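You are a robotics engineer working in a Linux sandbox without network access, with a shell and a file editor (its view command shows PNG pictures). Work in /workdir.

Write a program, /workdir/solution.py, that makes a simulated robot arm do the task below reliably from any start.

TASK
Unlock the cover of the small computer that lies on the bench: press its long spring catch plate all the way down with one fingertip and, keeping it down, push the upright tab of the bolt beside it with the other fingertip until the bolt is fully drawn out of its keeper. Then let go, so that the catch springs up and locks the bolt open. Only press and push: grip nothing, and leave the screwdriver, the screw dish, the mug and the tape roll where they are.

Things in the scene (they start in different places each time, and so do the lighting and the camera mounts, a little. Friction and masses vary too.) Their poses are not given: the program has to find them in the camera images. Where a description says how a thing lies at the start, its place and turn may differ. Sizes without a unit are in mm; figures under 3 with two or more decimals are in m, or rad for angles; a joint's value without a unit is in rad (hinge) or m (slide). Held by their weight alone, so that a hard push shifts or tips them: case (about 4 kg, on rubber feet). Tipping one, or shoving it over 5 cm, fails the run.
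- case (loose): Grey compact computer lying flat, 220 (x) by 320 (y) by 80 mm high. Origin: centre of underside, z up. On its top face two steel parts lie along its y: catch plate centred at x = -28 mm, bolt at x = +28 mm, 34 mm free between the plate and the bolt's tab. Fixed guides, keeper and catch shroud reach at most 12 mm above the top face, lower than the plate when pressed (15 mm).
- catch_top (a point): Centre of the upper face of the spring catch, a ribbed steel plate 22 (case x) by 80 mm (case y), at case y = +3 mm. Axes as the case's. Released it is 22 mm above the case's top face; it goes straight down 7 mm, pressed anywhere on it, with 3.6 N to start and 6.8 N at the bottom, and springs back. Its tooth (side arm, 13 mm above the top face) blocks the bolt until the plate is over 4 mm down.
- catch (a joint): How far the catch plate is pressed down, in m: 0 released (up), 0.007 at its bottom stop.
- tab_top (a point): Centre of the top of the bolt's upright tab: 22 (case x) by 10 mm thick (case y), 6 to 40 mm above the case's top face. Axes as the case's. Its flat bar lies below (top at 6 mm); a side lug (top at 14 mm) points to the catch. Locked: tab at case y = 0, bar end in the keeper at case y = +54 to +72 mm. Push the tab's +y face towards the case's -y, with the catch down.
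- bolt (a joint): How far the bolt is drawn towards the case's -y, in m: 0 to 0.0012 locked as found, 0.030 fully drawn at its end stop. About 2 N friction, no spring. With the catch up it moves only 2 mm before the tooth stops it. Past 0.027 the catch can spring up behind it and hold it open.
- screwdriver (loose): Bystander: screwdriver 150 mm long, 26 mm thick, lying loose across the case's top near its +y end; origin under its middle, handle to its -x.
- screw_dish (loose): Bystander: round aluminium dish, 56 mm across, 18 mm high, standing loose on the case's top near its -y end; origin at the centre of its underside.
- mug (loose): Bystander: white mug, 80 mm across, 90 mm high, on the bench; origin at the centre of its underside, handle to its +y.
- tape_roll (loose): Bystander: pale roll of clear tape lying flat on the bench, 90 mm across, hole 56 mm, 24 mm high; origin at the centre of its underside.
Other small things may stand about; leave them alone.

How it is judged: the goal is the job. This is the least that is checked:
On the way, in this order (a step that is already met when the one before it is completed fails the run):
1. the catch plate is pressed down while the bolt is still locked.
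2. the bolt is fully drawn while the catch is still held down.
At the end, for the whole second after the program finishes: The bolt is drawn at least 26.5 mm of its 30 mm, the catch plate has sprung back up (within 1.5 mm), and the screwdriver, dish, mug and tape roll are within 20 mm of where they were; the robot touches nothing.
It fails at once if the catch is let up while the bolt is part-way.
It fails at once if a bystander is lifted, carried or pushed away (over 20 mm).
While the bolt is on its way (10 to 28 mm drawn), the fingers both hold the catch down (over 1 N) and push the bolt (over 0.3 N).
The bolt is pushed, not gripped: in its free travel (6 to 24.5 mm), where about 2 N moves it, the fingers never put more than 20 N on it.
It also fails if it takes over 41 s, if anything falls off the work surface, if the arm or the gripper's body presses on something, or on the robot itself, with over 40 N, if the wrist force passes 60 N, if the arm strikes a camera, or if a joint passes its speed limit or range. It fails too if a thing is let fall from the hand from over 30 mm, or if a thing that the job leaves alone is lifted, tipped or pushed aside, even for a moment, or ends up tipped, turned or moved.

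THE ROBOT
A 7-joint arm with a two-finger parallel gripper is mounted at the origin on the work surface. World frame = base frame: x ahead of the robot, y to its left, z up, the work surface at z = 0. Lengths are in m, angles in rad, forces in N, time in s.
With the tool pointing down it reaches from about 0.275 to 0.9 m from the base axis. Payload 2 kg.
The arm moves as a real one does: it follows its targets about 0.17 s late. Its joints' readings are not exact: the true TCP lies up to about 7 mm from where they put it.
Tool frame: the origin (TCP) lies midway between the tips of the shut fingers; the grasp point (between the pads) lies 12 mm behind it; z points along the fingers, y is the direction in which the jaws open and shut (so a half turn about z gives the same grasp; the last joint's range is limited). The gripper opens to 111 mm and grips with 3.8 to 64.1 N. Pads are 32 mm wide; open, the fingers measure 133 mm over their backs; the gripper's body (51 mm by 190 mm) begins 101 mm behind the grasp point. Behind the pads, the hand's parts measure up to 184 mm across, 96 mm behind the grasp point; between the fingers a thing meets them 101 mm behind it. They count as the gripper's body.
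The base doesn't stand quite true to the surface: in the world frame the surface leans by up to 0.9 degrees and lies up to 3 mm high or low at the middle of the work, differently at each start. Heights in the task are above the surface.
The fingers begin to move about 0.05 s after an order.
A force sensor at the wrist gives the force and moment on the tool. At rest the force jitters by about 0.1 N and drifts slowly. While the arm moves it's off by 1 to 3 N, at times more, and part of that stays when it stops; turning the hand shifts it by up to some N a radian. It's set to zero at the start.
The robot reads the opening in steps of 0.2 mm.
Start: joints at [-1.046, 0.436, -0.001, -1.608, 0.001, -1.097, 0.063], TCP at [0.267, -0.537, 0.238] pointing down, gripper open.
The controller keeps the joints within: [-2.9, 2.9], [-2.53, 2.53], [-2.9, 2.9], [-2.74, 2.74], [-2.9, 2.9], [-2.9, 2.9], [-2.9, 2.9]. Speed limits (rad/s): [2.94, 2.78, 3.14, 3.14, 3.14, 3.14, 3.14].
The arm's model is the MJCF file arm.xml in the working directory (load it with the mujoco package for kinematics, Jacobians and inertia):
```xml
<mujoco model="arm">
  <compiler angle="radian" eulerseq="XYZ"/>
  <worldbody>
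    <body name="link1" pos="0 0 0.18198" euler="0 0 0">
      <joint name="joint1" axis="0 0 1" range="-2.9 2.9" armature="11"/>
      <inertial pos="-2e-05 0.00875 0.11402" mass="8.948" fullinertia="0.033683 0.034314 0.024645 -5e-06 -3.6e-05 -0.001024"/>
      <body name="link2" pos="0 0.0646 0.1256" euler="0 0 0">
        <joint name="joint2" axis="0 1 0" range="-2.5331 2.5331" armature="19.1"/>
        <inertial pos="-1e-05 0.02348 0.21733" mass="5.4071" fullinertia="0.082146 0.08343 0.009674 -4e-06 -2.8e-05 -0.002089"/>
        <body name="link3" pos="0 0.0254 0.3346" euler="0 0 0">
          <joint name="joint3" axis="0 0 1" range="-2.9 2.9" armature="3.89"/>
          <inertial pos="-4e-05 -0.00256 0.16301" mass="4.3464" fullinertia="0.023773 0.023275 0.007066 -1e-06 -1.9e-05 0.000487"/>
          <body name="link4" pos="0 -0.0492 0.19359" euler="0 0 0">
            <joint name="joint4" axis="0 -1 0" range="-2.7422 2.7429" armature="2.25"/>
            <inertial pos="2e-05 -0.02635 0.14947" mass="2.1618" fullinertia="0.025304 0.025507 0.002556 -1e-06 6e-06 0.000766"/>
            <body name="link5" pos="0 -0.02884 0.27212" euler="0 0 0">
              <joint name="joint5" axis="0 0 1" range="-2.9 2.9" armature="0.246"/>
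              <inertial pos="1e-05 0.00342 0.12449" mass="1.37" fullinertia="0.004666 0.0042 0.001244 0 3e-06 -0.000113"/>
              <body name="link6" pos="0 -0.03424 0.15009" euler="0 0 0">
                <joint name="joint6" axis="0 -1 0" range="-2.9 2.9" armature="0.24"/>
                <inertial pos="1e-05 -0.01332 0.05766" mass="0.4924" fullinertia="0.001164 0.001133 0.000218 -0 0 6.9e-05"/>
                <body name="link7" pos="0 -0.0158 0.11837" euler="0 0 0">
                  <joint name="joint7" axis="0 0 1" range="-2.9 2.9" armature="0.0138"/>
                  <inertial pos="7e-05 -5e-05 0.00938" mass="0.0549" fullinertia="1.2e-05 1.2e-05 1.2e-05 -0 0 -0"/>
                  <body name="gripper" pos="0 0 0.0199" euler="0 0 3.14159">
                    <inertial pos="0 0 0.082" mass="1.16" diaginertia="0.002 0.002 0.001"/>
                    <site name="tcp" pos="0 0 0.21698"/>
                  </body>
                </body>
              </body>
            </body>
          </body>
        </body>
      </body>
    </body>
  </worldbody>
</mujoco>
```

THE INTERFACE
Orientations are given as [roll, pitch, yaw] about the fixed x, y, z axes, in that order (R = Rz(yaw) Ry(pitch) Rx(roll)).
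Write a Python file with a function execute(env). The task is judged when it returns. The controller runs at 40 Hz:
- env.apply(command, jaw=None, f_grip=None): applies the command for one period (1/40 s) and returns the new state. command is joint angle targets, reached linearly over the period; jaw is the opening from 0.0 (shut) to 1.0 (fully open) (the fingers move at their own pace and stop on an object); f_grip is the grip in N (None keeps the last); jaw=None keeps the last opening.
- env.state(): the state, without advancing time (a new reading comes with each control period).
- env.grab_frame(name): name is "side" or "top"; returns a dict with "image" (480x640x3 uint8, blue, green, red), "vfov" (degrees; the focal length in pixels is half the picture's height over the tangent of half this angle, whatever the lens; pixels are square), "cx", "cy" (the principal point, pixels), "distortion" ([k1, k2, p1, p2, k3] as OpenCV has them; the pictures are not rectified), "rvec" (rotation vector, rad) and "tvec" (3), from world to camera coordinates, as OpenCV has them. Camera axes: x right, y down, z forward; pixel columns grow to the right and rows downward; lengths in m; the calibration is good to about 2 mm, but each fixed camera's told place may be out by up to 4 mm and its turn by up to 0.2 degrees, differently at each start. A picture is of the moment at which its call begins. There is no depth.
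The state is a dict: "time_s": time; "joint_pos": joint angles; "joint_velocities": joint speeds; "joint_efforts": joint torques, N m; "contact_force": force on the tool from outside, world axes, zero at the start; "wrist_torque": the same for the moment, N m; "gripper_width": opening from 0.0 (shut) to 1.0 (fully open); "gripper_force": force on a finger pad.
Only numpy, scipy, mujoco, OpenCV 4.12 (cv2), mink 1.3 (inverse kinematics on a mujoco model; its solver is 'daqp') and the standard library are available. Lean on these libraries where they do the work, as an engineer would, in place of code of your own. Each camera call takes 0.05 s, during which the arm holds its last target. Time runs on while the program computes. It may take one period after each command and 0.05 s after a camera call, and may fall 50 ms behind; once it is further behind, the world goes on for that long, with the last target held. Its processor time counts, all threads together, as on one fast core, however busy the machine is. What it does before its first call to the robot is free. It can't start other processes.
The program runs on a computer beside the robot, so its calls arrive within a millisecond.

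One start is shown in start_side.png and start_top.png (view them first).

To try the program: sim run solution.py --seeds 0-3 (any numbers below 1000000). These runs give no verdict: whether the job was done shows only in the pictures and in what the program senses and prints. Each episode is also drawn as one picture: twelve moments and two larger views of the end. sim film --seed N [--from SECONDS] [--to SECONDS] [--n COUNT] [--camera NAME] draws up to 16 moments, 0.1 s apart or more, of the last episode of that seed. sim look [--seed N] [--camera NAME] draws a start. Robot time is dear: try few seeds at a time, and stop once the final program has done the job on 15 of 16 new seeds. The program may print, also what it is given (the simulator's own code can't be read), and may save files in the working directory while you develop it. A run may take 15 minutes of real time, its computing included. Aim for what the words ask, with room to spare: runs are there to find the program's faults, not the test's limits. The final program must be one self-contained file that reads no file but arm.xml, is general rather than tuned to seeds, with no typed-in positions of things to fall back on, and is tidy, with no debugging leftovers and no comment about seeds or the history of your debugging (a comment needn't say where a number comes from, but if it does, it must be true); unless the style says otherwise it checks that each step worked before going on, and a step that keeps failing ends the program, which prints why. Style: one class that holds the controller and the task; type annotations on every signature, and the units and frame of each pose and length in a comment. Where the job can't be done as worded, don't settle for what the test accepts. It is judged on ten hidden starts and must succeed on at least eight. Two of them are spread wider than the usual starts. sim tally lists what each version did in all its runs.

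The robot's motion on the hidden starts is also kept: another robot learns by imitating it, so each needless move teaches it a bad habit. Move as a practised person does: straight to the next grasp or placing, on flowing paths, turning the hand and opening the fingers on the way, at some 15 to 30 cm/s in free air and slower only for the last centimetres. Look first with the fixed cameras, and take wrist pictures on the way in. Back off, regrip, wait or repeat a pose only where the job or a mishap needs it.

View /workdir/start_side.png

View /workdir/start_top.png

```bash
cd /workdir; ls -la; sim --help; nproc; python -V
```

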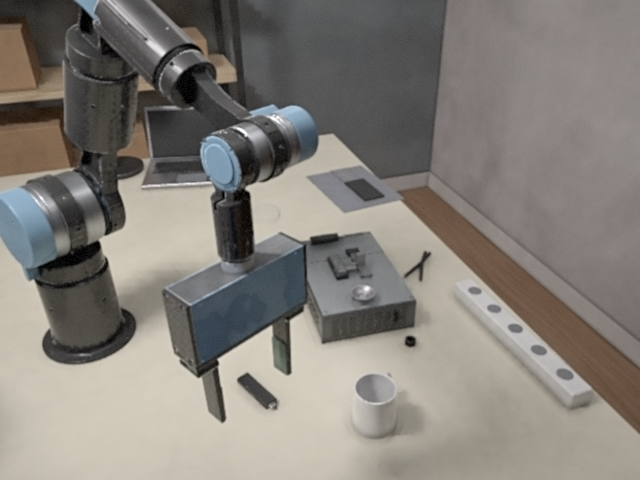

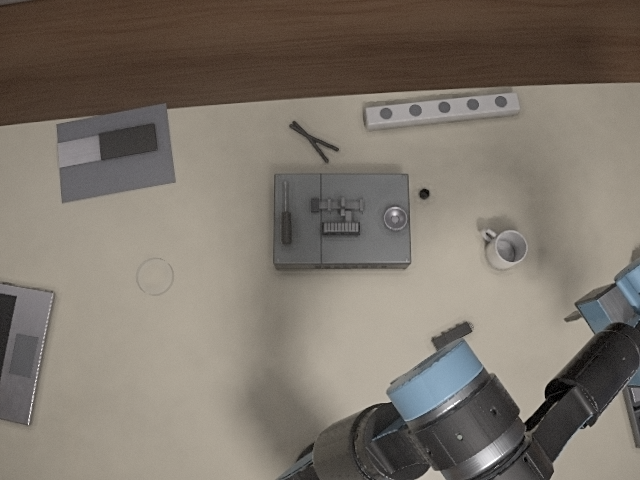

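```text
total 772
drwxr-xr-x  3 agent agent   4096 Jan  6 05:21 .
drwxr-xr-x 23 root  root    4096 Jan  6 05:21 ..
-rw-r--r--  1 agent agent   2414 Jan  1  1970 arm.xml
drwxr-xr-x  2 agent agent   4096 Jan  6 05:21 pics
-rw-r--r--  1 agent agent 383599 Jan  1  1970 start_side.png
-rw-r--r--  1 agent agent 385631 Jan  1  1970 start_top.png
usage: sim [-h] {run,look,film,tally} ...

positional arguments:
  {run,look,film,tally}

options:
  -h, --help            show this help message and exit
4
Python 3.13.15
```

```bash
cd /workdir; for c in run look film tally; do sim $c --help; done; ls pics
python -c "
import cv2
a=cv2.imread('start_top.png')[160:285,260:430];b=cv2.imread('start_side.png')[220:345,280:450]
cv2.imwrite('pics/z.png',np.vstack([cv2.resize(x,None,fx=6,fy=6,interpolation=cv2.INTER_CUBIC) for x in (a,b)])) if (np:=__import__('numpy')) else 0"
```

View /workdir/pics/z.png

```text
usage: sim run [-h] [--seeds SEEDS] [--film] program

positional arguments:
  program

options:
  -h, --help     show this help message and exit
  --seeds SEEDS
  --film
usage: sim look [-h] [--seed SEED] [--camera CAMERA]

options:
  -h, --help       show this help message and exit
  --seed SEED
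  --camera CAMERA
usage: sim film [-h] [--seed SEED] [--from START] [--to STOP] [--n N]
                [--camera CAMERA]

options:
  -h, --help       show this help message and exit
  --seed SEED
  --from START
  --to STOP
  --n N
  --camera CAMERA
usage: sim tally [-h] [program]

positional arguments:
  program

options:
  -h, --help  show this help message and exit
```

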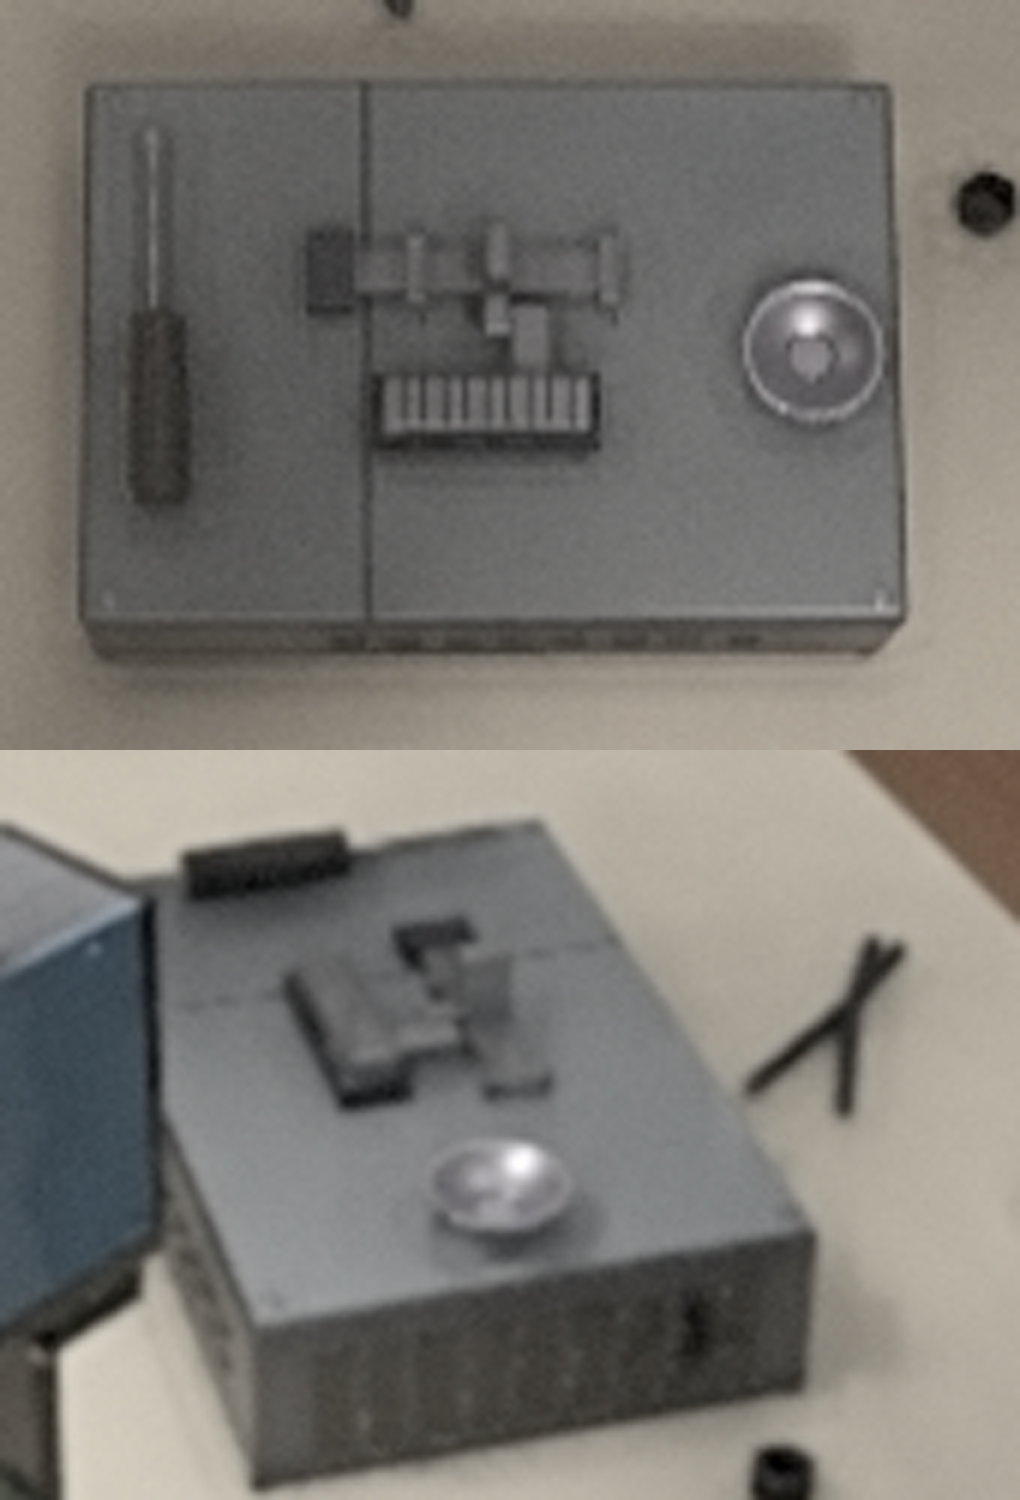

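```bash
cd /workdir; mkdir -p data; cat > grab.py <<'E'
import pickle, numpy as np, time
def execute(env):
    f={n:env.grab_frame(n) for n in ('top','side')}
    print({n:{k:v for k,v in d.items() if k!='image'} for n,d in f.items()}); print(env.state())
    pickle.dump(f,open('data/f_%.5f.pkl'%f['top']['tvec'][0],'wb'))
E
time sim run grab.py --seeds 0-3; ls data pics; time sim look --seed 5 --camera top
```

```text
seed 0: ran (1.4 s)
  peaks (forces smoothed over 0.04 s; joint_speed as a share of its limit): {'wrist_N': 0.02, 'joint_speed': 0.0}
  printed:
    {'top': {'vfov': 41.88866722492136, 'cx': 320.6385050809129, 'cy': 237.91807252929172, 'distortion': array([-0.17364191,  0.        ,  0.        ,  0.        ,  0.        ]), 'rvec': array([ 2.08597758, -2.13219048,  0.20941666]), 'tvec': array([0.00837567, 0.56974228, 1.39791894])}, 'side': {'vfov': 45.292684636065694, 'cx': 324.8552512185218, 'cy': 247.92054746692452, 'distortion': array([0.04614651, 0.        , 0.        , 0.        , 0.        ]), 'rvec': array([ 2.0956183 , -0.35085821,  0.20513291]), 'tvec': array([-0.53530477,  0.17648644,  1.32877947])}}
    {'time_s': 0.1, 'joint_pos': array([-1.04556302e+00,  4.36281579e-01, -1.13260116e-03, -1.60902788e+00,
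            7.46132716e-04, -1.09712425e+00,  6.29898412e-02]), 'joint_velocities': array([ 9.42194713e-04,  4.32089609e-04,  1.72230151e-04,  4.75732906e-04,
            8.12188104e-04, -8.30799371e-04, -9.11452042e-05]), 'joint_efforts': array([-2.16258239e-01, -4.41981003e+01, -2.06415282e+00,  1.40643362e+01,
           -7.33630928e-01,  4.71654889e-02, -1.43828167e-03]), 'contact_force': array([-0.00315128, -0.07961462,  0.03163818]), 'wrist_torque': array([-0.00016938, -0.00428621, -0.00513254]), 'gripper_force': 0.0, 'gripper_width': 0.9997301672962764}
seed 1: ran (1.4 s)
  peaks (forces smoothed over 0.04 s; joint_speed as a share of its limit): {'wrist_N': 0.03, 'joint_speed': 0.0}
  printed:
    {'top': {'vfov': 41.88866722492136, 'cx': 320.6385050809129, 'cy': 237.91807252929172, 'distortion': array([-0.17364191,  0.        ,  0.        ,  0.        ,  0.        ]), 'rvec': array([ 2.07477137, -2.1539841 ,  0.20889542]), 'tvec': array([0.031226  , 0.5684631 , 1.42365148])}, 'side': {'vfov': 45.292684636065694, 'cx': 324.8552512185218, 'cy': 247.92054746692452, 'distortion': array([0.04614651, 0.        , 0.        , 0.        , 0.        ]), 'rvec': array([ 2.10878322, -0.39744919,  0.16992921]), 'tvec': array([-0.52117775,  0.20460328,  1.3296063 ])}}
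    {'time_s': 0.1, 'joint_pos': array([-1.04563259e+00,  4.36283856e-01, -1.14747400e-03, -1.60816668e+00,
            6.78888230e-04, -1.09711958e+00,  6.30113514e-02]), 'joint_velocities': array([ 1.81097956e-03,  1.79990828e-03,  5.95190571e-04,  4.58721154e-04,
           -1.58168780e-05,  3.86826134e-04, -9.85390738e-05]), 'joint_efforts': array([ 3.96873055e-01, -4.42947668e+01, -1.82097849e+00,  1.53986391e+01,
           -6.84703981e-01,  4.74924027e-02,  2.42611658e-03]), 'contact_force': array([ 0.10837992, -0.01830584,  0.04745826]), 'wrist_torque': array([ 0.00029476,  0.00090376, -0.00476772]), 'gripper_force': 0.0, 'gripper_width': 0.9997301672962764}
seed 2: ran (1.4 s)
  peaks (forces smoothed over 0.04 s; joint_speed as a share of its limit): {'wrist_N': 0.04, 'joint_speed': 0.0}
  printed:
    {'top': {'vfov': 41.88866722492136, 'cx': 320.6385050809129, 'cy': 237.91807252929172, 'distortion': array([-0.17364191,  0.        ,  0.        ,  0.        ,  0.        ]), 'rvec': array([ 2.01942317, -2.1973922 ,  0.22560215]), 'tvec': array([0.04501344, 0.57059521, 1.41823904])}, 'side': {'vfov': 45.292684636065694, 'cx': 324.8552512185218, 'cy': 247.92054746692452, 'distortion': array([0.04614651, 0.        , 0.        , 0.        , 0.        ]), 'rvec': array([ 2.11796414, -0.36864474,  0.21422732]), 'tvec': array([-0.54188403,  0.17760639,  1.33067001])}}
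    {'time_s': 0.1, 'joint_pos': array([-1.04562976e+00,  4.36248754e-01, -1.12698865e-03, -1.60900564e+00,
            7.77160183e-04, -1.09707576e+00,  6.29854206e-02]), 'joint_velocities': array([-0.00019036,  0.00055936,  0.00013315, -0.00055841, -0.00070486,
            0.00139811, -0.00102656]), 'joint_efforts': array([-3.42290952e-01, -4.41872538e+01, -2.12631279e+00,  1.40685215e+01,
           -7.38489243e-01,  5.52163442e-02, -1.96252079e-03]), 'contact_force': array([ 0.03375989, -0.03788196, -0.08731431]), 'wrist_torque': array([ 0.00236846, -0.00265257, -0.00615608]), 'gripper_force': 0.0, 'gripper_width': 0.9997301672962764}
seed 3: ran (1.4 s)
  peaks (forces smoothed over 0.04 s; joint_speed as a share of its limit): {'wrist_N': 0.02, 'joint_speed': 0.0}
  printed:
    {'top': {'vfov': 41.88866722492136, 'cx': 320.6385050809129, 'cy': 237.91807252929172, 'distortion': array([-0.17364191,  0.        ,  0.        ,  0.        ,  0.        ]), 'rvec': array([ 2.13496212, -2.0880571 ,  0.19999711]), 'tvec': array([0.01082915, 0.54964662, 1.42187769])}, 'side': {'vfov': 45.292684636065694, 'cx': 324.8552512185218, 'cy': 247.92054746692452, 'distortion': array([0.04614651, 0.        , 0.        , 0.        , 0.        ]), 'rvec': array([ 2.0982153 , -0.354118  ,  0.22884509]), 'tvec': array([-0.52096041,  0.17141484,  1.30511848])}}
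    {'time_s': 0.1, 'joint_pos': array([-1.04559335e+00,  4.36972701e-01, -1.15275534e-03, -1.60898382e+00,
            7.45180631e-04, -1.09710029e+00,  6.30103526e-02]), 'joint_velocities': array([-5.66053882e-04,  4.84420140e-04,  1.20060156e-03,  3.32329573e-04,
            5.71934134e-06, -1.05602697e-03, -3.86760475e-04]), 'joint_efforts': array([-5.43140955e-01, -3.90709428e+01, -2.29620875e+00,  1.39484340e+01,
           -7.56808199e-01,  2.27450498e-02, -4.49196413e-03]), 'contact_force': array([-0.07836419, -0.01311866, -0.00861949]), 'wrist_torque': array([-0.00059567, -0.00108684, -0.00233324]), 'gripper_force': 0.0, 'gripper_width': 0.9997301672962764}
4 run
data:
f_0.00838.pkl
f_0.01083.pkl
f_0.03123.pkl
f_0.04501.pkl

pics:
z.png
picture: /workdir/pics/look_1.png

real	0m2.738s
user	0m0.026s
sys	0m0.000s

real	0m1.383s
user	0m0.021s
sys	0m0.004s
```

```bash
cd /workdir; for s in 4 5 6 7 8 9 10 11 12 13 14 15; do p=$(sim look --seed $s --camera top | awk '{print $2}'); mv $p data/top_$s.png; done
python -c "
import cv2,glob,pickle,numpy as np
I=[pickle.load(open(f,'rb'))['top']['image'] for f in sorted(glob.glob('data/*.pkl'))]+[cv2.imread(f'data/top_{s}.png') for s in range(4,16)]
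print([i.shape for i in I])
I=[cv2.resize(i,(480,360),interpolation=cv2.INTER_AREA) for i in I]
cv2.imwrite('pics/z.png',np.vstack([np.hstack(I[k:k+4]) for k in range(0,16,4)]))
f=pickle.load(open('data/f_0.00838.pkl','rb'))
for n in f: R=cv2.Rodrigues(f[n]['rvec'])[0]; print(n,-R.T@f[n]['tvec'],R[2])"
```

View /workdir/pics/z.png

```text
[(480, 640, 3), (480, 640, 3), (480, 640, 3), (480, 640, 3), (480, 640, 3), (480, 640, 3), (480, 640, 3), (480, 640, 3), (480, 640, 3), (480, 640, 3), (480, 640, 3), (480, 640, 3), (480, 640, 3), (480, 640, 3), (480, 640, 3), (480, 640, 3)]
top [ 0.27160123 -0.01269275  1.48489914] [ 0.20468072  0.00589225 -0.97881106]
side [ 0.15794915 -1.15933444  0.84519186] [ 0.28367614  0.80549711 -0.52029055]
```

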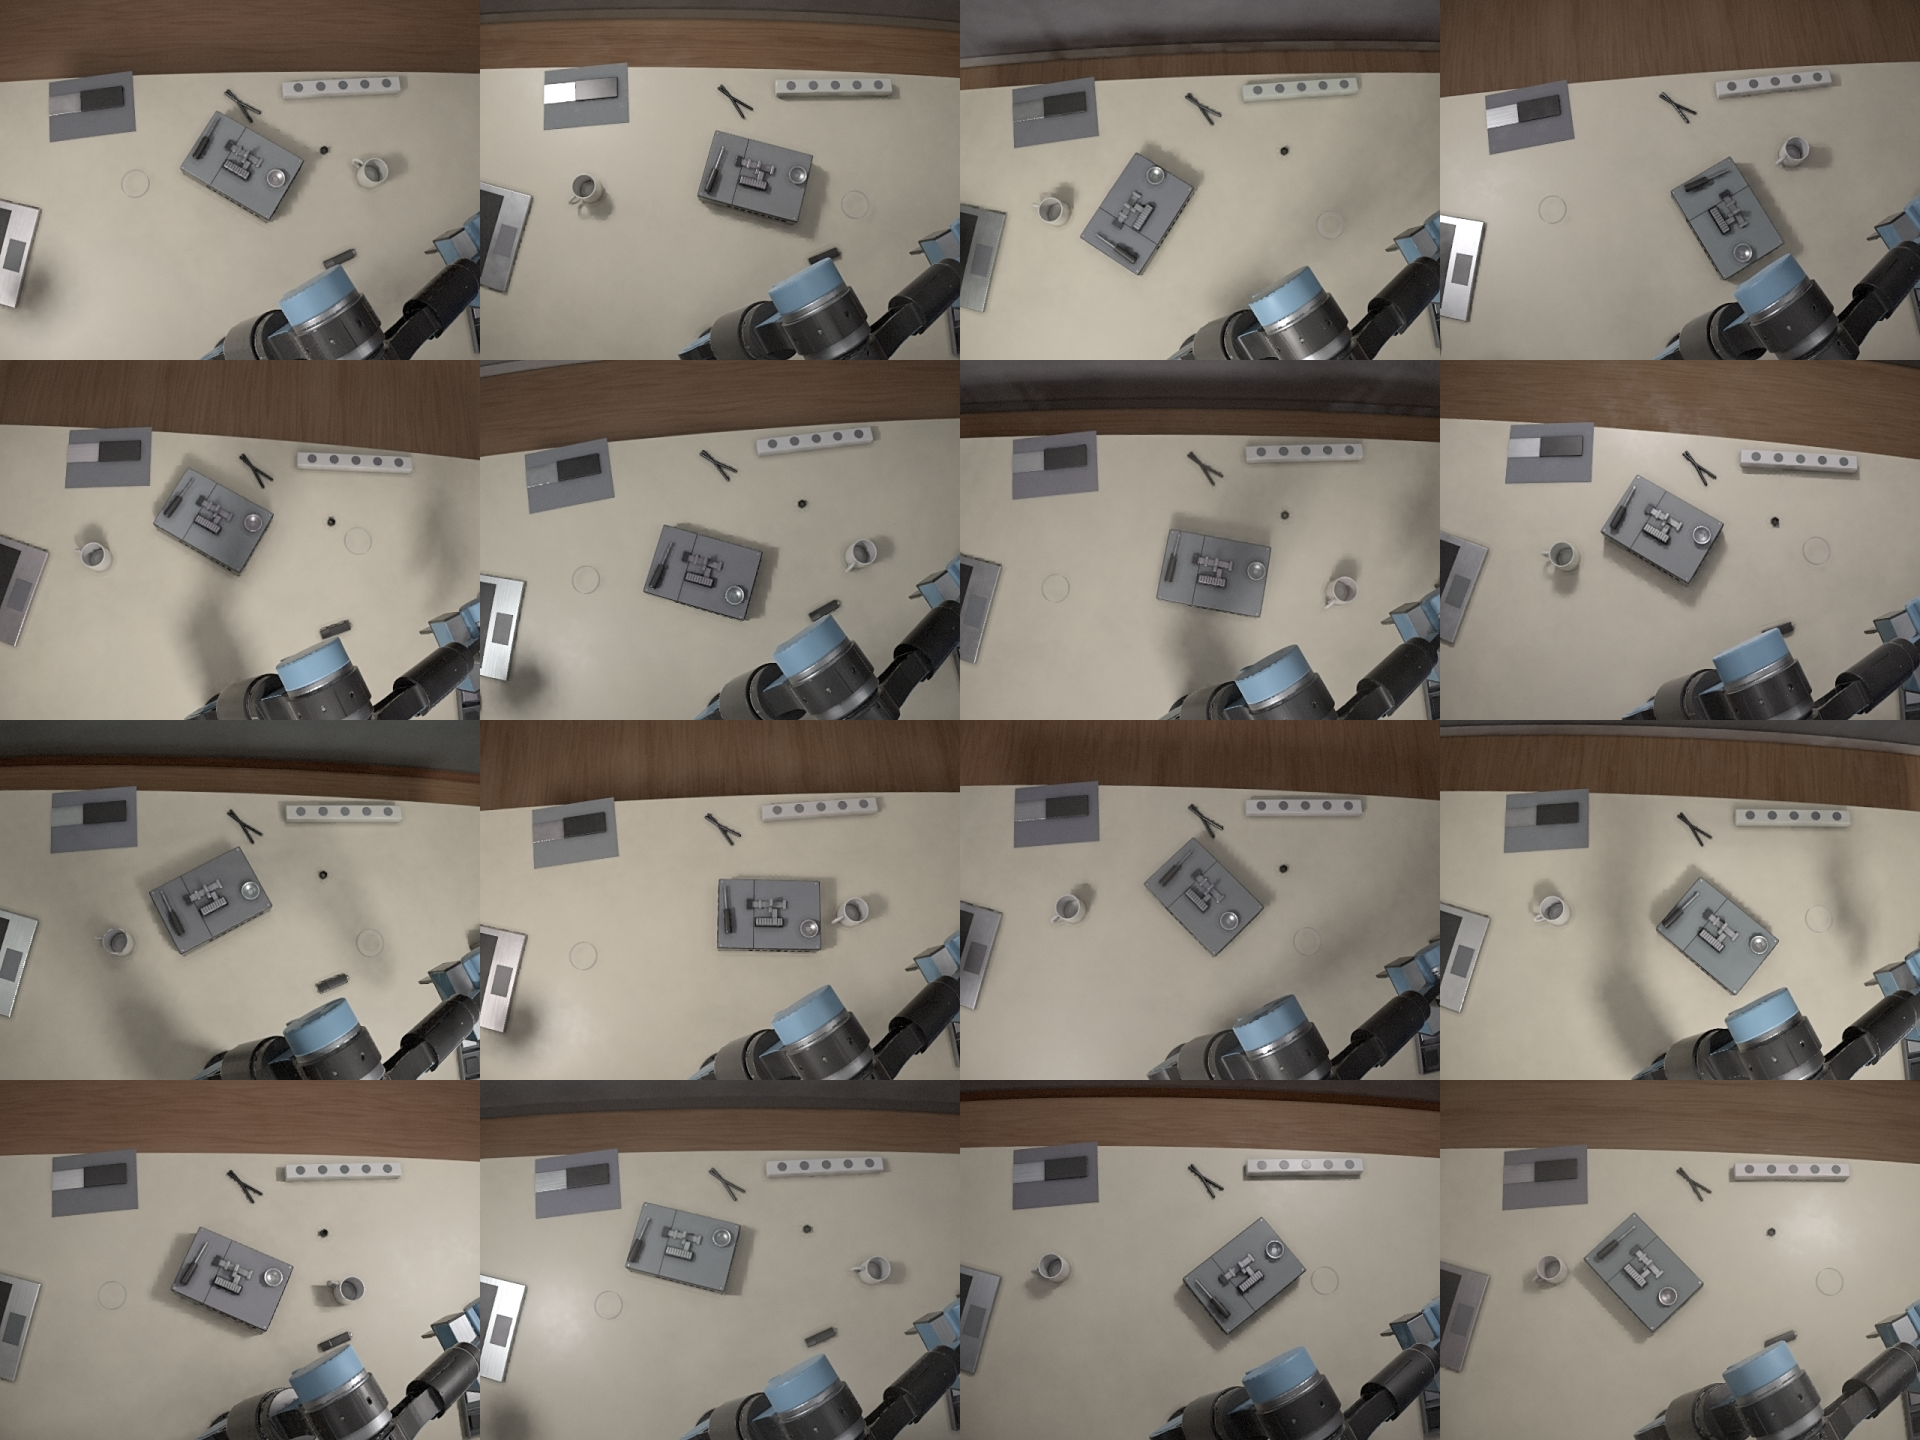

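```bash
cd /workdir; cat > vis.py <<'E'
import cv2, numpy as np, time
from scipy.optimize import least_squares
from scipy.ndimage import map_coordinates
HX,HY,H=0.11,0.16,0.08
def project(f,P):
    fl=240/np.tan(np.radians(f['vfov'])/2)
    R=cv2.Rodrigues(np.asarray(f['rvec'],float))[0]
    c=P@R.T+f['tvec']; u=c[...,:2]/c[...,2:]
    r2=(u**2).sum(-1,keepdims=True); k=f['distortion']
    return fl*u*(1+k[0]*r2)+[f['cx'],f['cy']]
def rz(a): return np.array([[np.cos(a),-np.sin(a),0],[np.sin(a),np.cos(a),0],[0,0,1]])
def rect(f,img,c,yaw,hx,hy,res,z):
    X,Y=np.meshgrid(np.arange(-hx,hx+1e-9,res),np.arange(-hy,hy+1e-9,res))
    P=np.stack([X,Y,0*X],-1)@rz(yaw).T+[c[0],c[1],z]
    return cv2.remap(img,project(f,P).astype(np.float32),None,cv2.INTER_LINEAR,borderMode=cv2.BORDER_REPLICATE)
def coarse(f):
    g=np.log(cv2.cvtColor(f['image'],cv2.COLOR_BGR2GRAY).astype(np.float32)+10)
    res=.004;c=np.array([.58,0]);m=rect(f,cv2.GaussianBlur(g,(0,0),.8),c,0,.52,.52,res,H)
    n=m.shape[0];mid=(n-1)/2;a,b=int(round(HX/res)),int(round(HY/res));best=[]
    for d in range(-90,90,3):
        M=cv2.getRotationMatrix2D((mid,mid),d,1);r=cv2.warpAffine(m,M,(n,n),borderMode=cv2.BORDER_REPLICATE)
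        gx=cv2.blur(np.clip(cv2.Sobel(r,-1,1,0)/8,-.1,.1),(1,2*b+1));gy=cv2.blur(np.clip(cv2.Sobel(r,-1,0,1)/8,-.1,.1),(2*a+1,1))
        gx=np.sqrt(abs(gx));gy=np.sqrt(abs(gy))
        s=gx[b:-b,:-2*a]+gx[b:-b,2*a:]+gy[:-2*b,a:-a]+gy[2*b:,a:-a]
        _,v,_,l=cv2.minMaxLoc(s);p=(np.array(l)+[a,b]-mid)*res
        best.append((v,*(c+rz(np.radians(d))[:2,:2]@p),np.radians(d)))
    return sorted(best)[::-1]
if __name__=='__main__':
    import glob,pickle
    T=[]
    for fn in sorted(glob.glob('data/f_*.pkl')):
        F=pickle.load(open(fn,'rb'));f=F['top'];t=time.time();b=coarse(f);print(time.time()-t,np.round(b[:3],3))
        T.append(rect(f,f['image'],b[0][1:3],b[0][3],.13,.18,.0005,H))
    cv2.imwrite('pics/z.png',np.hstack(T))
    import mujoco
    m=mujoco.MjModel.from_xml_path('arm.xml');d=mujoco.MjData(m);d.qpos[:]=[-1.046, 0.436, -0.001, -1.608, 0.001, -1.097, 0.063];mujoco.mj_kinematics(m,d);print(d.site_xmat.reshape(3,3))
E
python vis.py
```

View /workdir/pics/z.png

```text
0.04553580284118652 [[ 1.11   0.604 -0.006 -0.576]
 [ 1.074  0.603 -0.009 -0.524]
 [ 0.908  0.599 -0.009 -0.628]]
0.041790008544921875 [[ 1.133  0.552 -0.088 -0.262]
 [ 1.097  0.549 -0.087 -0.209]
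 [ 0.938  0.546 -0.088 -0.157]]
0.04073166847229004 [[1.216 0.467 0.207 0.995]
 [1.122 0.467 0.206 0.942]
 [0.946 0.506 0.176 1.047]]
0.04159259796142578 [[ 1.153  0.431 -0.13  -1.1  ]
 [ 1.064  0.433 -0.131 -1.152]
 [ 0.896  0.428 -0.129 -1.047]]
[[ 4.44339132e-01 -8.95858384e-01  7.01494329e-04]
 [-8.95858482e-01 -4.44339400e-01 -2.79627409e-04]
 [ 5.62208128e-04 -5.04190245e-04 -9.99999715e-01]]
```

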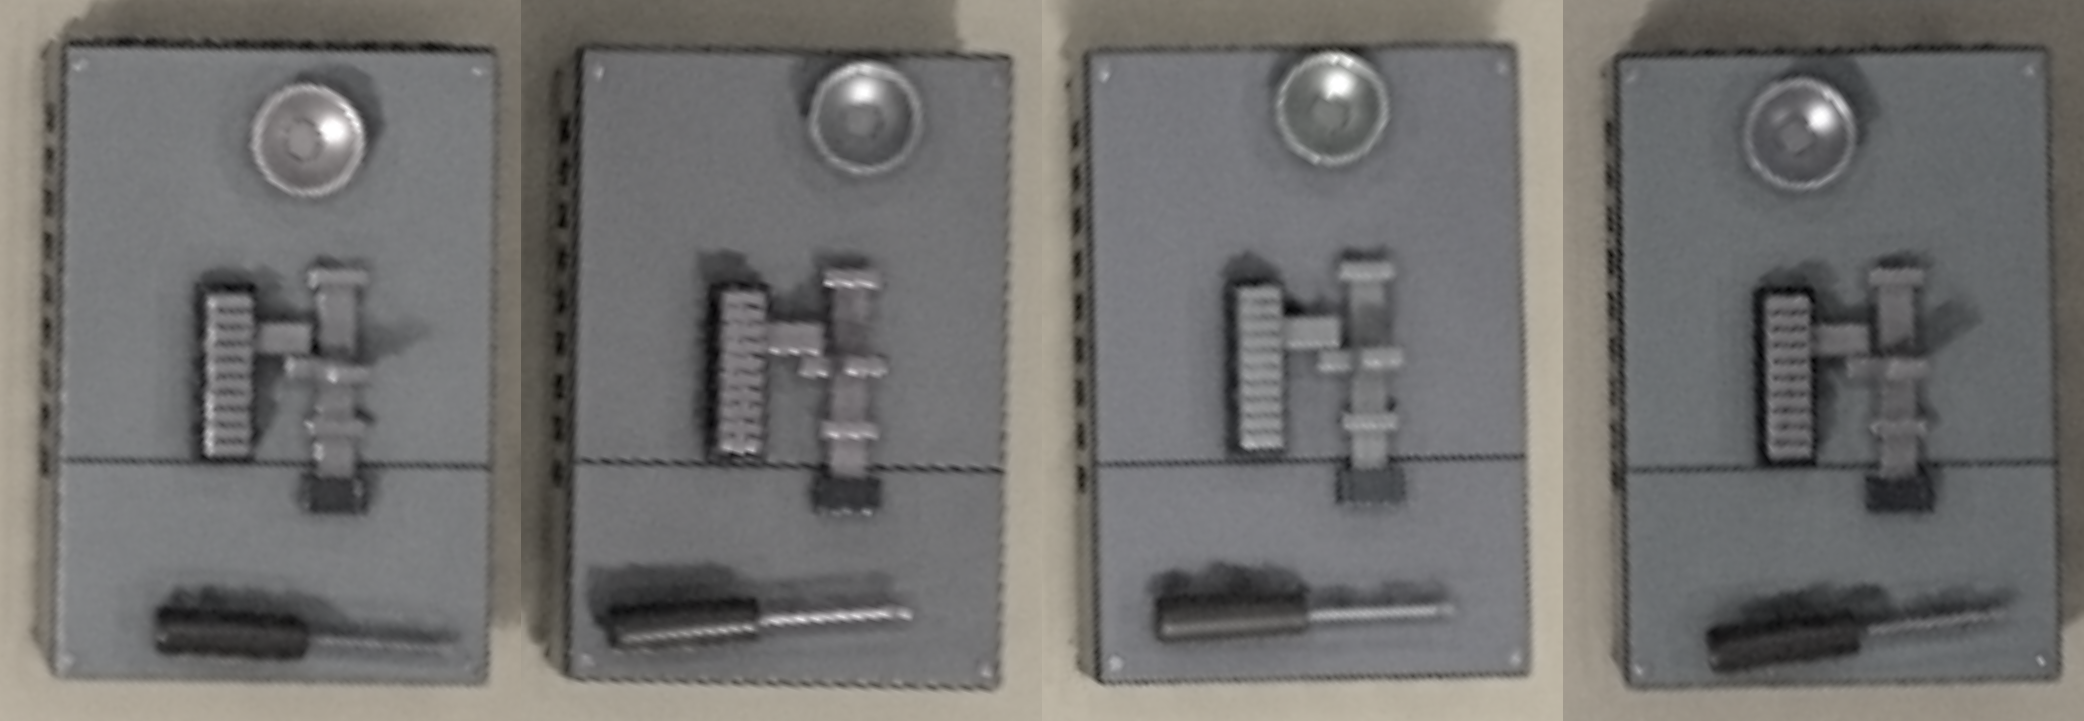

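```bash
cd /workdir; cat >> vis.py <<'E'
E
python - <<'E'
s=open('vis.py').read().split("if __name__")[0]
s+='''
from scipy.optimize import minimize
def probes():
    L=[];D=[];W=[]
    def seg(a,b,z,n,light,dark,w):
        P=np.linspace([*a,80+z],[*b,80+z],n);L.append(P+[*light,0]);D.append(P+[*dark,0]);W.append(np.full(n,w/n))
    def box(x0,x1,y0,y1,z,s,w):
        d=2.*s
        seg((x0,y0+2),(x0,y1-2),z,16,(d,0),(-d,0),w);seg((x1,y0+2),(x1,y1-2),z,16,(-d,0),(d,0),w)
        seg((x0+2,y0),(x1-2,y0),z,6,(0,d),(0,-d),w/2);seg((x0+2,y1),(x1-2,y1),z,6,(0,-d),(0,d),w/2)
    box(-39,-17,-37,43,22,1,1);box(12,44,54,72,11,-1,.6)
    for s in (1,-1):
        seg((-105,50),(-50,50),0,20,(0,4*s),(0,0),.6);seg((50,50),(105,50),0,20,(0,4*s),(0,0),.6)
    return np.vstack(L)/1e3,np.vstack(D)/1e3,np.hstack(W)/np.hstack(W).sum()
L,D,W=probes()
def score(f,g,p):
    uv=project(f,np.vstack([L,D])@rz(p[2]).T+[p[0],p[1],0]);v=map_coordinates(g,uv.T[::-1],order=1,mode='nearest')
    return W@np.tanh((v[:len(L)]-v[len(L):])/.5)
def fine(f,b):
    g=cv2.GaussianBlur(np.log(cv2.cvtColor(f['image'],cv2.COLOR_BGR2GRAY).astype(np.float32)+10),(0,0),.6)
    out=[]
    for fl in (0,np.pi):
        p0=np.array(b[1:])+[0,0,fl]
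        C=[p0+[x,y,0] for x in np.arange(-3,4)*.003 for y in np.arange(-3,4)*.003]
        p0=max(C,key=lambda p:score(f,g,p))
        r=minimize(lambda p:-score(f,g,p),p0,method='Nelder-Mead',options=dict(initial_simplex=np.vstack([p0,p0+np.diag([.002,.002,.02])]),xatol=1e-4,fatol=1e-4))
        out.append((-r.fun,*r.x))
    return sorted(out)[::-1]
if __name__=='__main__':
    import glob,pickle
    T=[]
    Fs=[pickle.load(open(fn,'rb'))['top'] for fn in sorted(glob.glob('data/f_*.pkl'))]
    Fs+=[dict(Fs[1],image=cv2.imread(fn)) for fn in sorted(glob.glob('data/top_*.png'))]
    for f in Fs:
        t=time.time();b=coarse(f);o=fine(f,b[0]);print(round(time.time()-t,3),np.round(b[0],3),np.round(o[0],4),round(o[1][0],3));p=o[0][1:]
        im=rect(f,f['image'],p[:2],p[2],.12,.17,.0005,H)
        cv2.rectangle(im,(20,20),(460,660),(0,0,255),1);T.append(im)
    cv2.imwrite('pics/z.png',np.vstack([np.hstack(T[:4]),np.hstack(T[4:8])]))
'''
open('vis.py','w').write(s)
E
python vis.py
```

View /workdir/pics/z.png

```text
0.061 [ 1.11   0.604 -0.006 -0.576] [ 0.603   0.6122 -0.0096 -0.5611] 0.073
0.061 [ 1.133  0.552 -0.088 -0.262] [ 0.6225  0.5558 -0.0858 -0.2404] 0.103
0.06 [1.216 0.467 0.207 0.995] [0.5572 0.4675 0.2092 0.9772] 0.084
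0.059 [ 1.153  0.431 -0.13  -1.1  ] [ 0.6834  0.4367 -0.1352 -1.1196] 0.097
0.062 [ 1.188  0.555  0.014 -0.785] [ 0.4923  0.555   0.0131 -0.7742] 0.077
0.059 [ 1.146  0.443 -0.1   -0.681] [ 0.5832  0.4341 -0.0927 -0.6755] 0.113
0.06 [ 1.05   0.485  0.054 -0.367] [ 0.6276  0.4834  0.0468 -0.3875] 0.165
0.058 [ 1.176  0.581  0.139 -0.209] [ 0.4955  0.5821  0.1414 -0.2194] 0.074
0.058 [ 1.178  0.499 -0.117  0.681] [ 0.5416  0.4983 -0.1158  0.6937] 0.136
0.063 [ 1.247  0.504  0.139 -0.785] [ 0.4643  0.5036  0.138  -0.7829] 0.148
0.06 [ 1.04   0.603  0.112 -0.524] [ 0.5908  0.606   0.1091 -0.4988] 0.093
0.058 [ 1.18   0.444  0.078 -0.262] [ 0.6798  0.4407  0.0744 -0.2548] 0.098
0.062 [ 1.178  0.439 -0.018 -0.157] [ 0.5313  0.4401 -0.0213 -0.1613] 0.126
0.06 [ 1.143  0.578  0.084 -0.524] [ 0.5186  0.5782  0.0819 -0.5116] 0.148
0.058 [1.085 0.546 0.114 0.524] [0.5976 0.5415 0.1158 0.515 ] 0.129
0.057 [ 1.225  0.5   -0.128  0.   ] [ 0.6595  0.4996 -0.1291 -0.0035] 0.106
```

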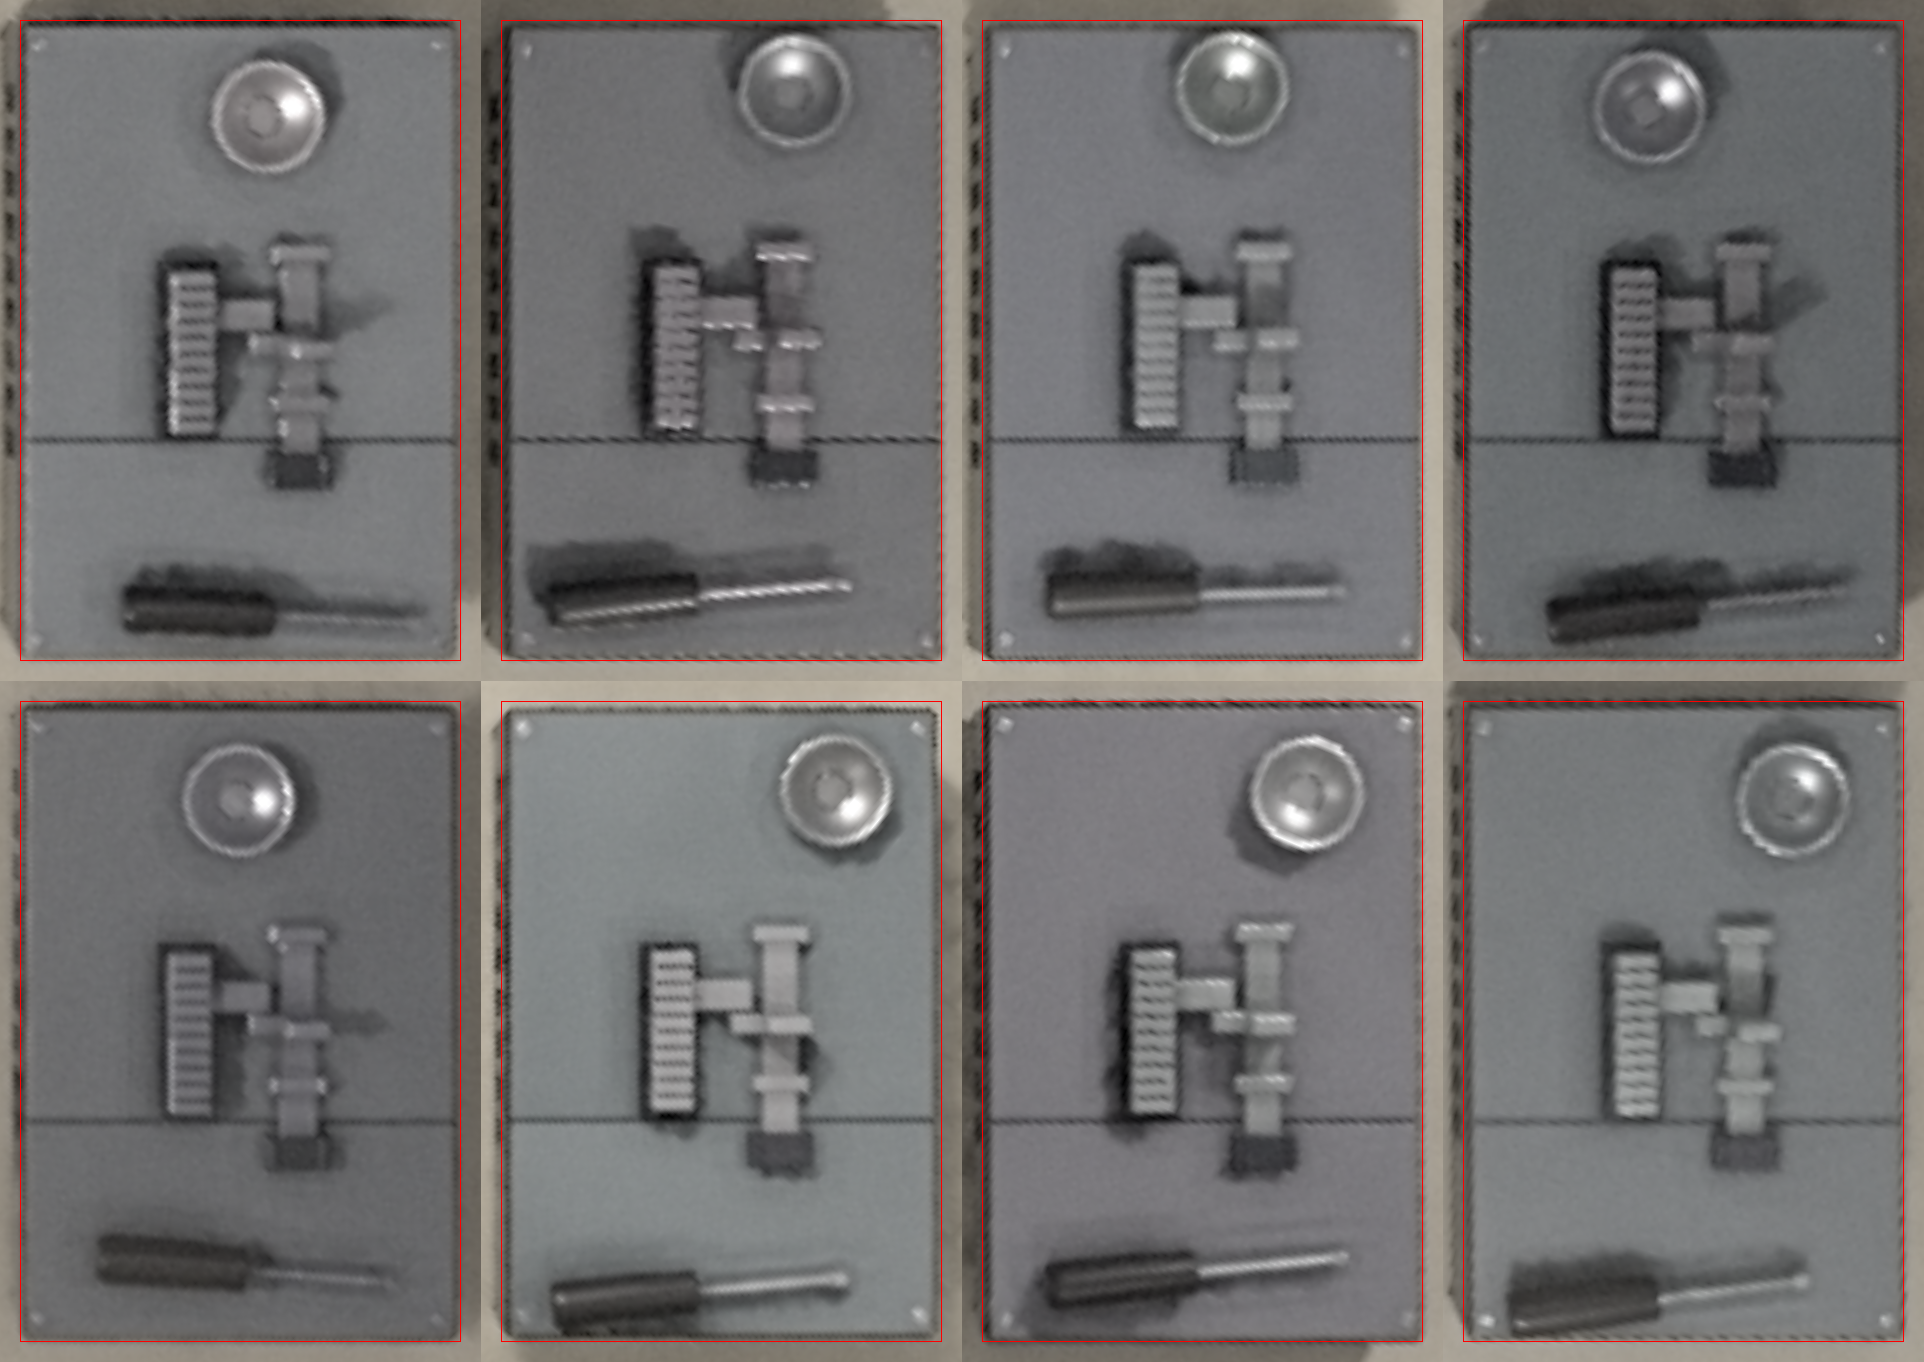

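```bash
cd /workdir; python - <<'E'
s=open('vis.py').read().split("if __name__")[0]
s+='''
import mujoco, mink, pickle
def execute(env):
    m=mujoco.MjModel.from_xml_path('arm.xml');cfg=mink.Configuration(m);d=mujoco.MjData(m)
    task=mink.FrameTask('tcp','site',1.,.5);post=mink.PostureTask(m,[0,0,.02,0,.02,0,0]);post.set_target(np.zeros(7))
    def fk(q):
        d.qpos[:]=q;mujoco.mj_kinematics(m,d);return d.site_xpos[0].copy(),d.site_xmat[0].reshape(3,3).copy()
    F={n:env.grab_frame(n) for n in('top','side')}
    f=F['top'];o=fine(f,coarse(f)[0])[0];print(o);c=np.array([o[1],o[2],H]);R=rz(o[3])
    st=env.state();cfg.update(st['joint_pos']);p0,R0=fk(st['joint_pos']);y0=np.arctan2(R0[1,0],R0[0,0])
    y1=y0+(o[3]-np.pi/2-y0+np.pi/2)%np.pi-np.pi/2
    log=[];shots=[]
    def go(p,y,tag):
        task.set_target(mink.SE3.from_rotation_and_translation(mink.SO3.from_rpy_radians(np.pi,0,y),p))
        for _ in range(2): cfg.integrate_inplace(mink.solve_ik(cfg,[task,post],1.,'daqp',damping=1e-6),1.)
        s=env.apply(cfg.q,jaw=45/111,f_grip=40)
        log.append([tag,s['time_s'],*(R.T@(p-c)*1e3),*(R.T@(fk(s['joint_pos'])[0]-c)*1e3),*(R.T@s['contact_force']),*(R.T@s['wrist_torque']),s['gripper_width']*111,s['gripper_force']])
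        return s
    def shot():
        s=env.state();shots.append((s,{n:env.grab_frame(n) for n in('top','side')}))
    p1=c+R@[0,.03,.05]
    for u in np.linspace(0,1,120):
        u=u**3*(10-15*u+6*u*u);go(p0+(p1-p0)*u,y0+(y1-y0)*u,0)
    for _ in range(20): s=go(p1,y1,1)
    shot();b=s['contact_force'];p=p1.copy()
    while p[2]>H+.002:
        p[2]-=.015/40;s=go(p,y1,2)
        if (s['contact_force']-b)[2]>9:break
    for _ in range(20): s=go(p,y1,3)
    shot()
    for _ in range(104):
        p-=R[:,1]*.02/40;fz=(s['contact_force']-b)[2];p[2]+=(fz-12)*1e-5;s=go(p,y1,4)
        if (R.T@(s['contact_force']-b))[1]>22:break
    for _ in range(10): s=go(p,y1,5)
    shot()
    for _ in range(60):
        p[2]+=.03/40;s=go(p,y1,6)
    for _ in range(20): s=go(p,y1,7)
    shot()
    pickle.dump((F,o,shots,np.array(log)),open('data/e_%.5f.pkl'%f['tvec'][0],'wb'))
'''
open('exp.py','w').write(s)
E
sim run exp.py --seeds 0-2; python -c "import matplotlib"
```

```text
seed 0: ran (13.32 s)
  peaks (forces smoothed over 0.04 s; joint_speed as a share of its limit): {'wrist_N': 30.86, 'joint_speed': 0.45}
  printed:
    (np.float64(0.6030194520674371), np.float64(0.6122465397064021), np.float64(-0.009638827895789525), np.float64(-0.5610546824314973))
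seed 1: ran (13.35 s)
  peaks (forces smoothed over 0.04 s; joint_speed as a share of its limit): {'wrist_N': 34.84, 'joint_speed': 0.43}
  printed:
    (np.float64(0.557189606769114), np.float64(0.4674628619165853), np.float64(0.20919058506200017), np.float64(0.9772162373868838))
seed 2: ran (13.55 s)
  peaks (forces smoothed over 0.04 s; joint_speed as a share of its limit): {'wrist_N': 36.56, 'joint_speed': 0.2}
  printed:
    (np.float64(0.6834362361424913), np.float64(0.4367248184536061), np.float64(-0.13518625628281522), np.float64(-1.1195712397268816))
seed 0 drawn, picture: /workdir/pics/film_7_0.png
seed 1 drawn, picture: /workdir/pics/film_7_1.png
seed 2 drawn, picture: /workdir/pics/film_7_2.png
3 run
Traceback (most recent call last):
  File "<string>", line 1, in <module>
    import matplotlib
ModuleNotFoundError: No module named 'matplotlib'
```

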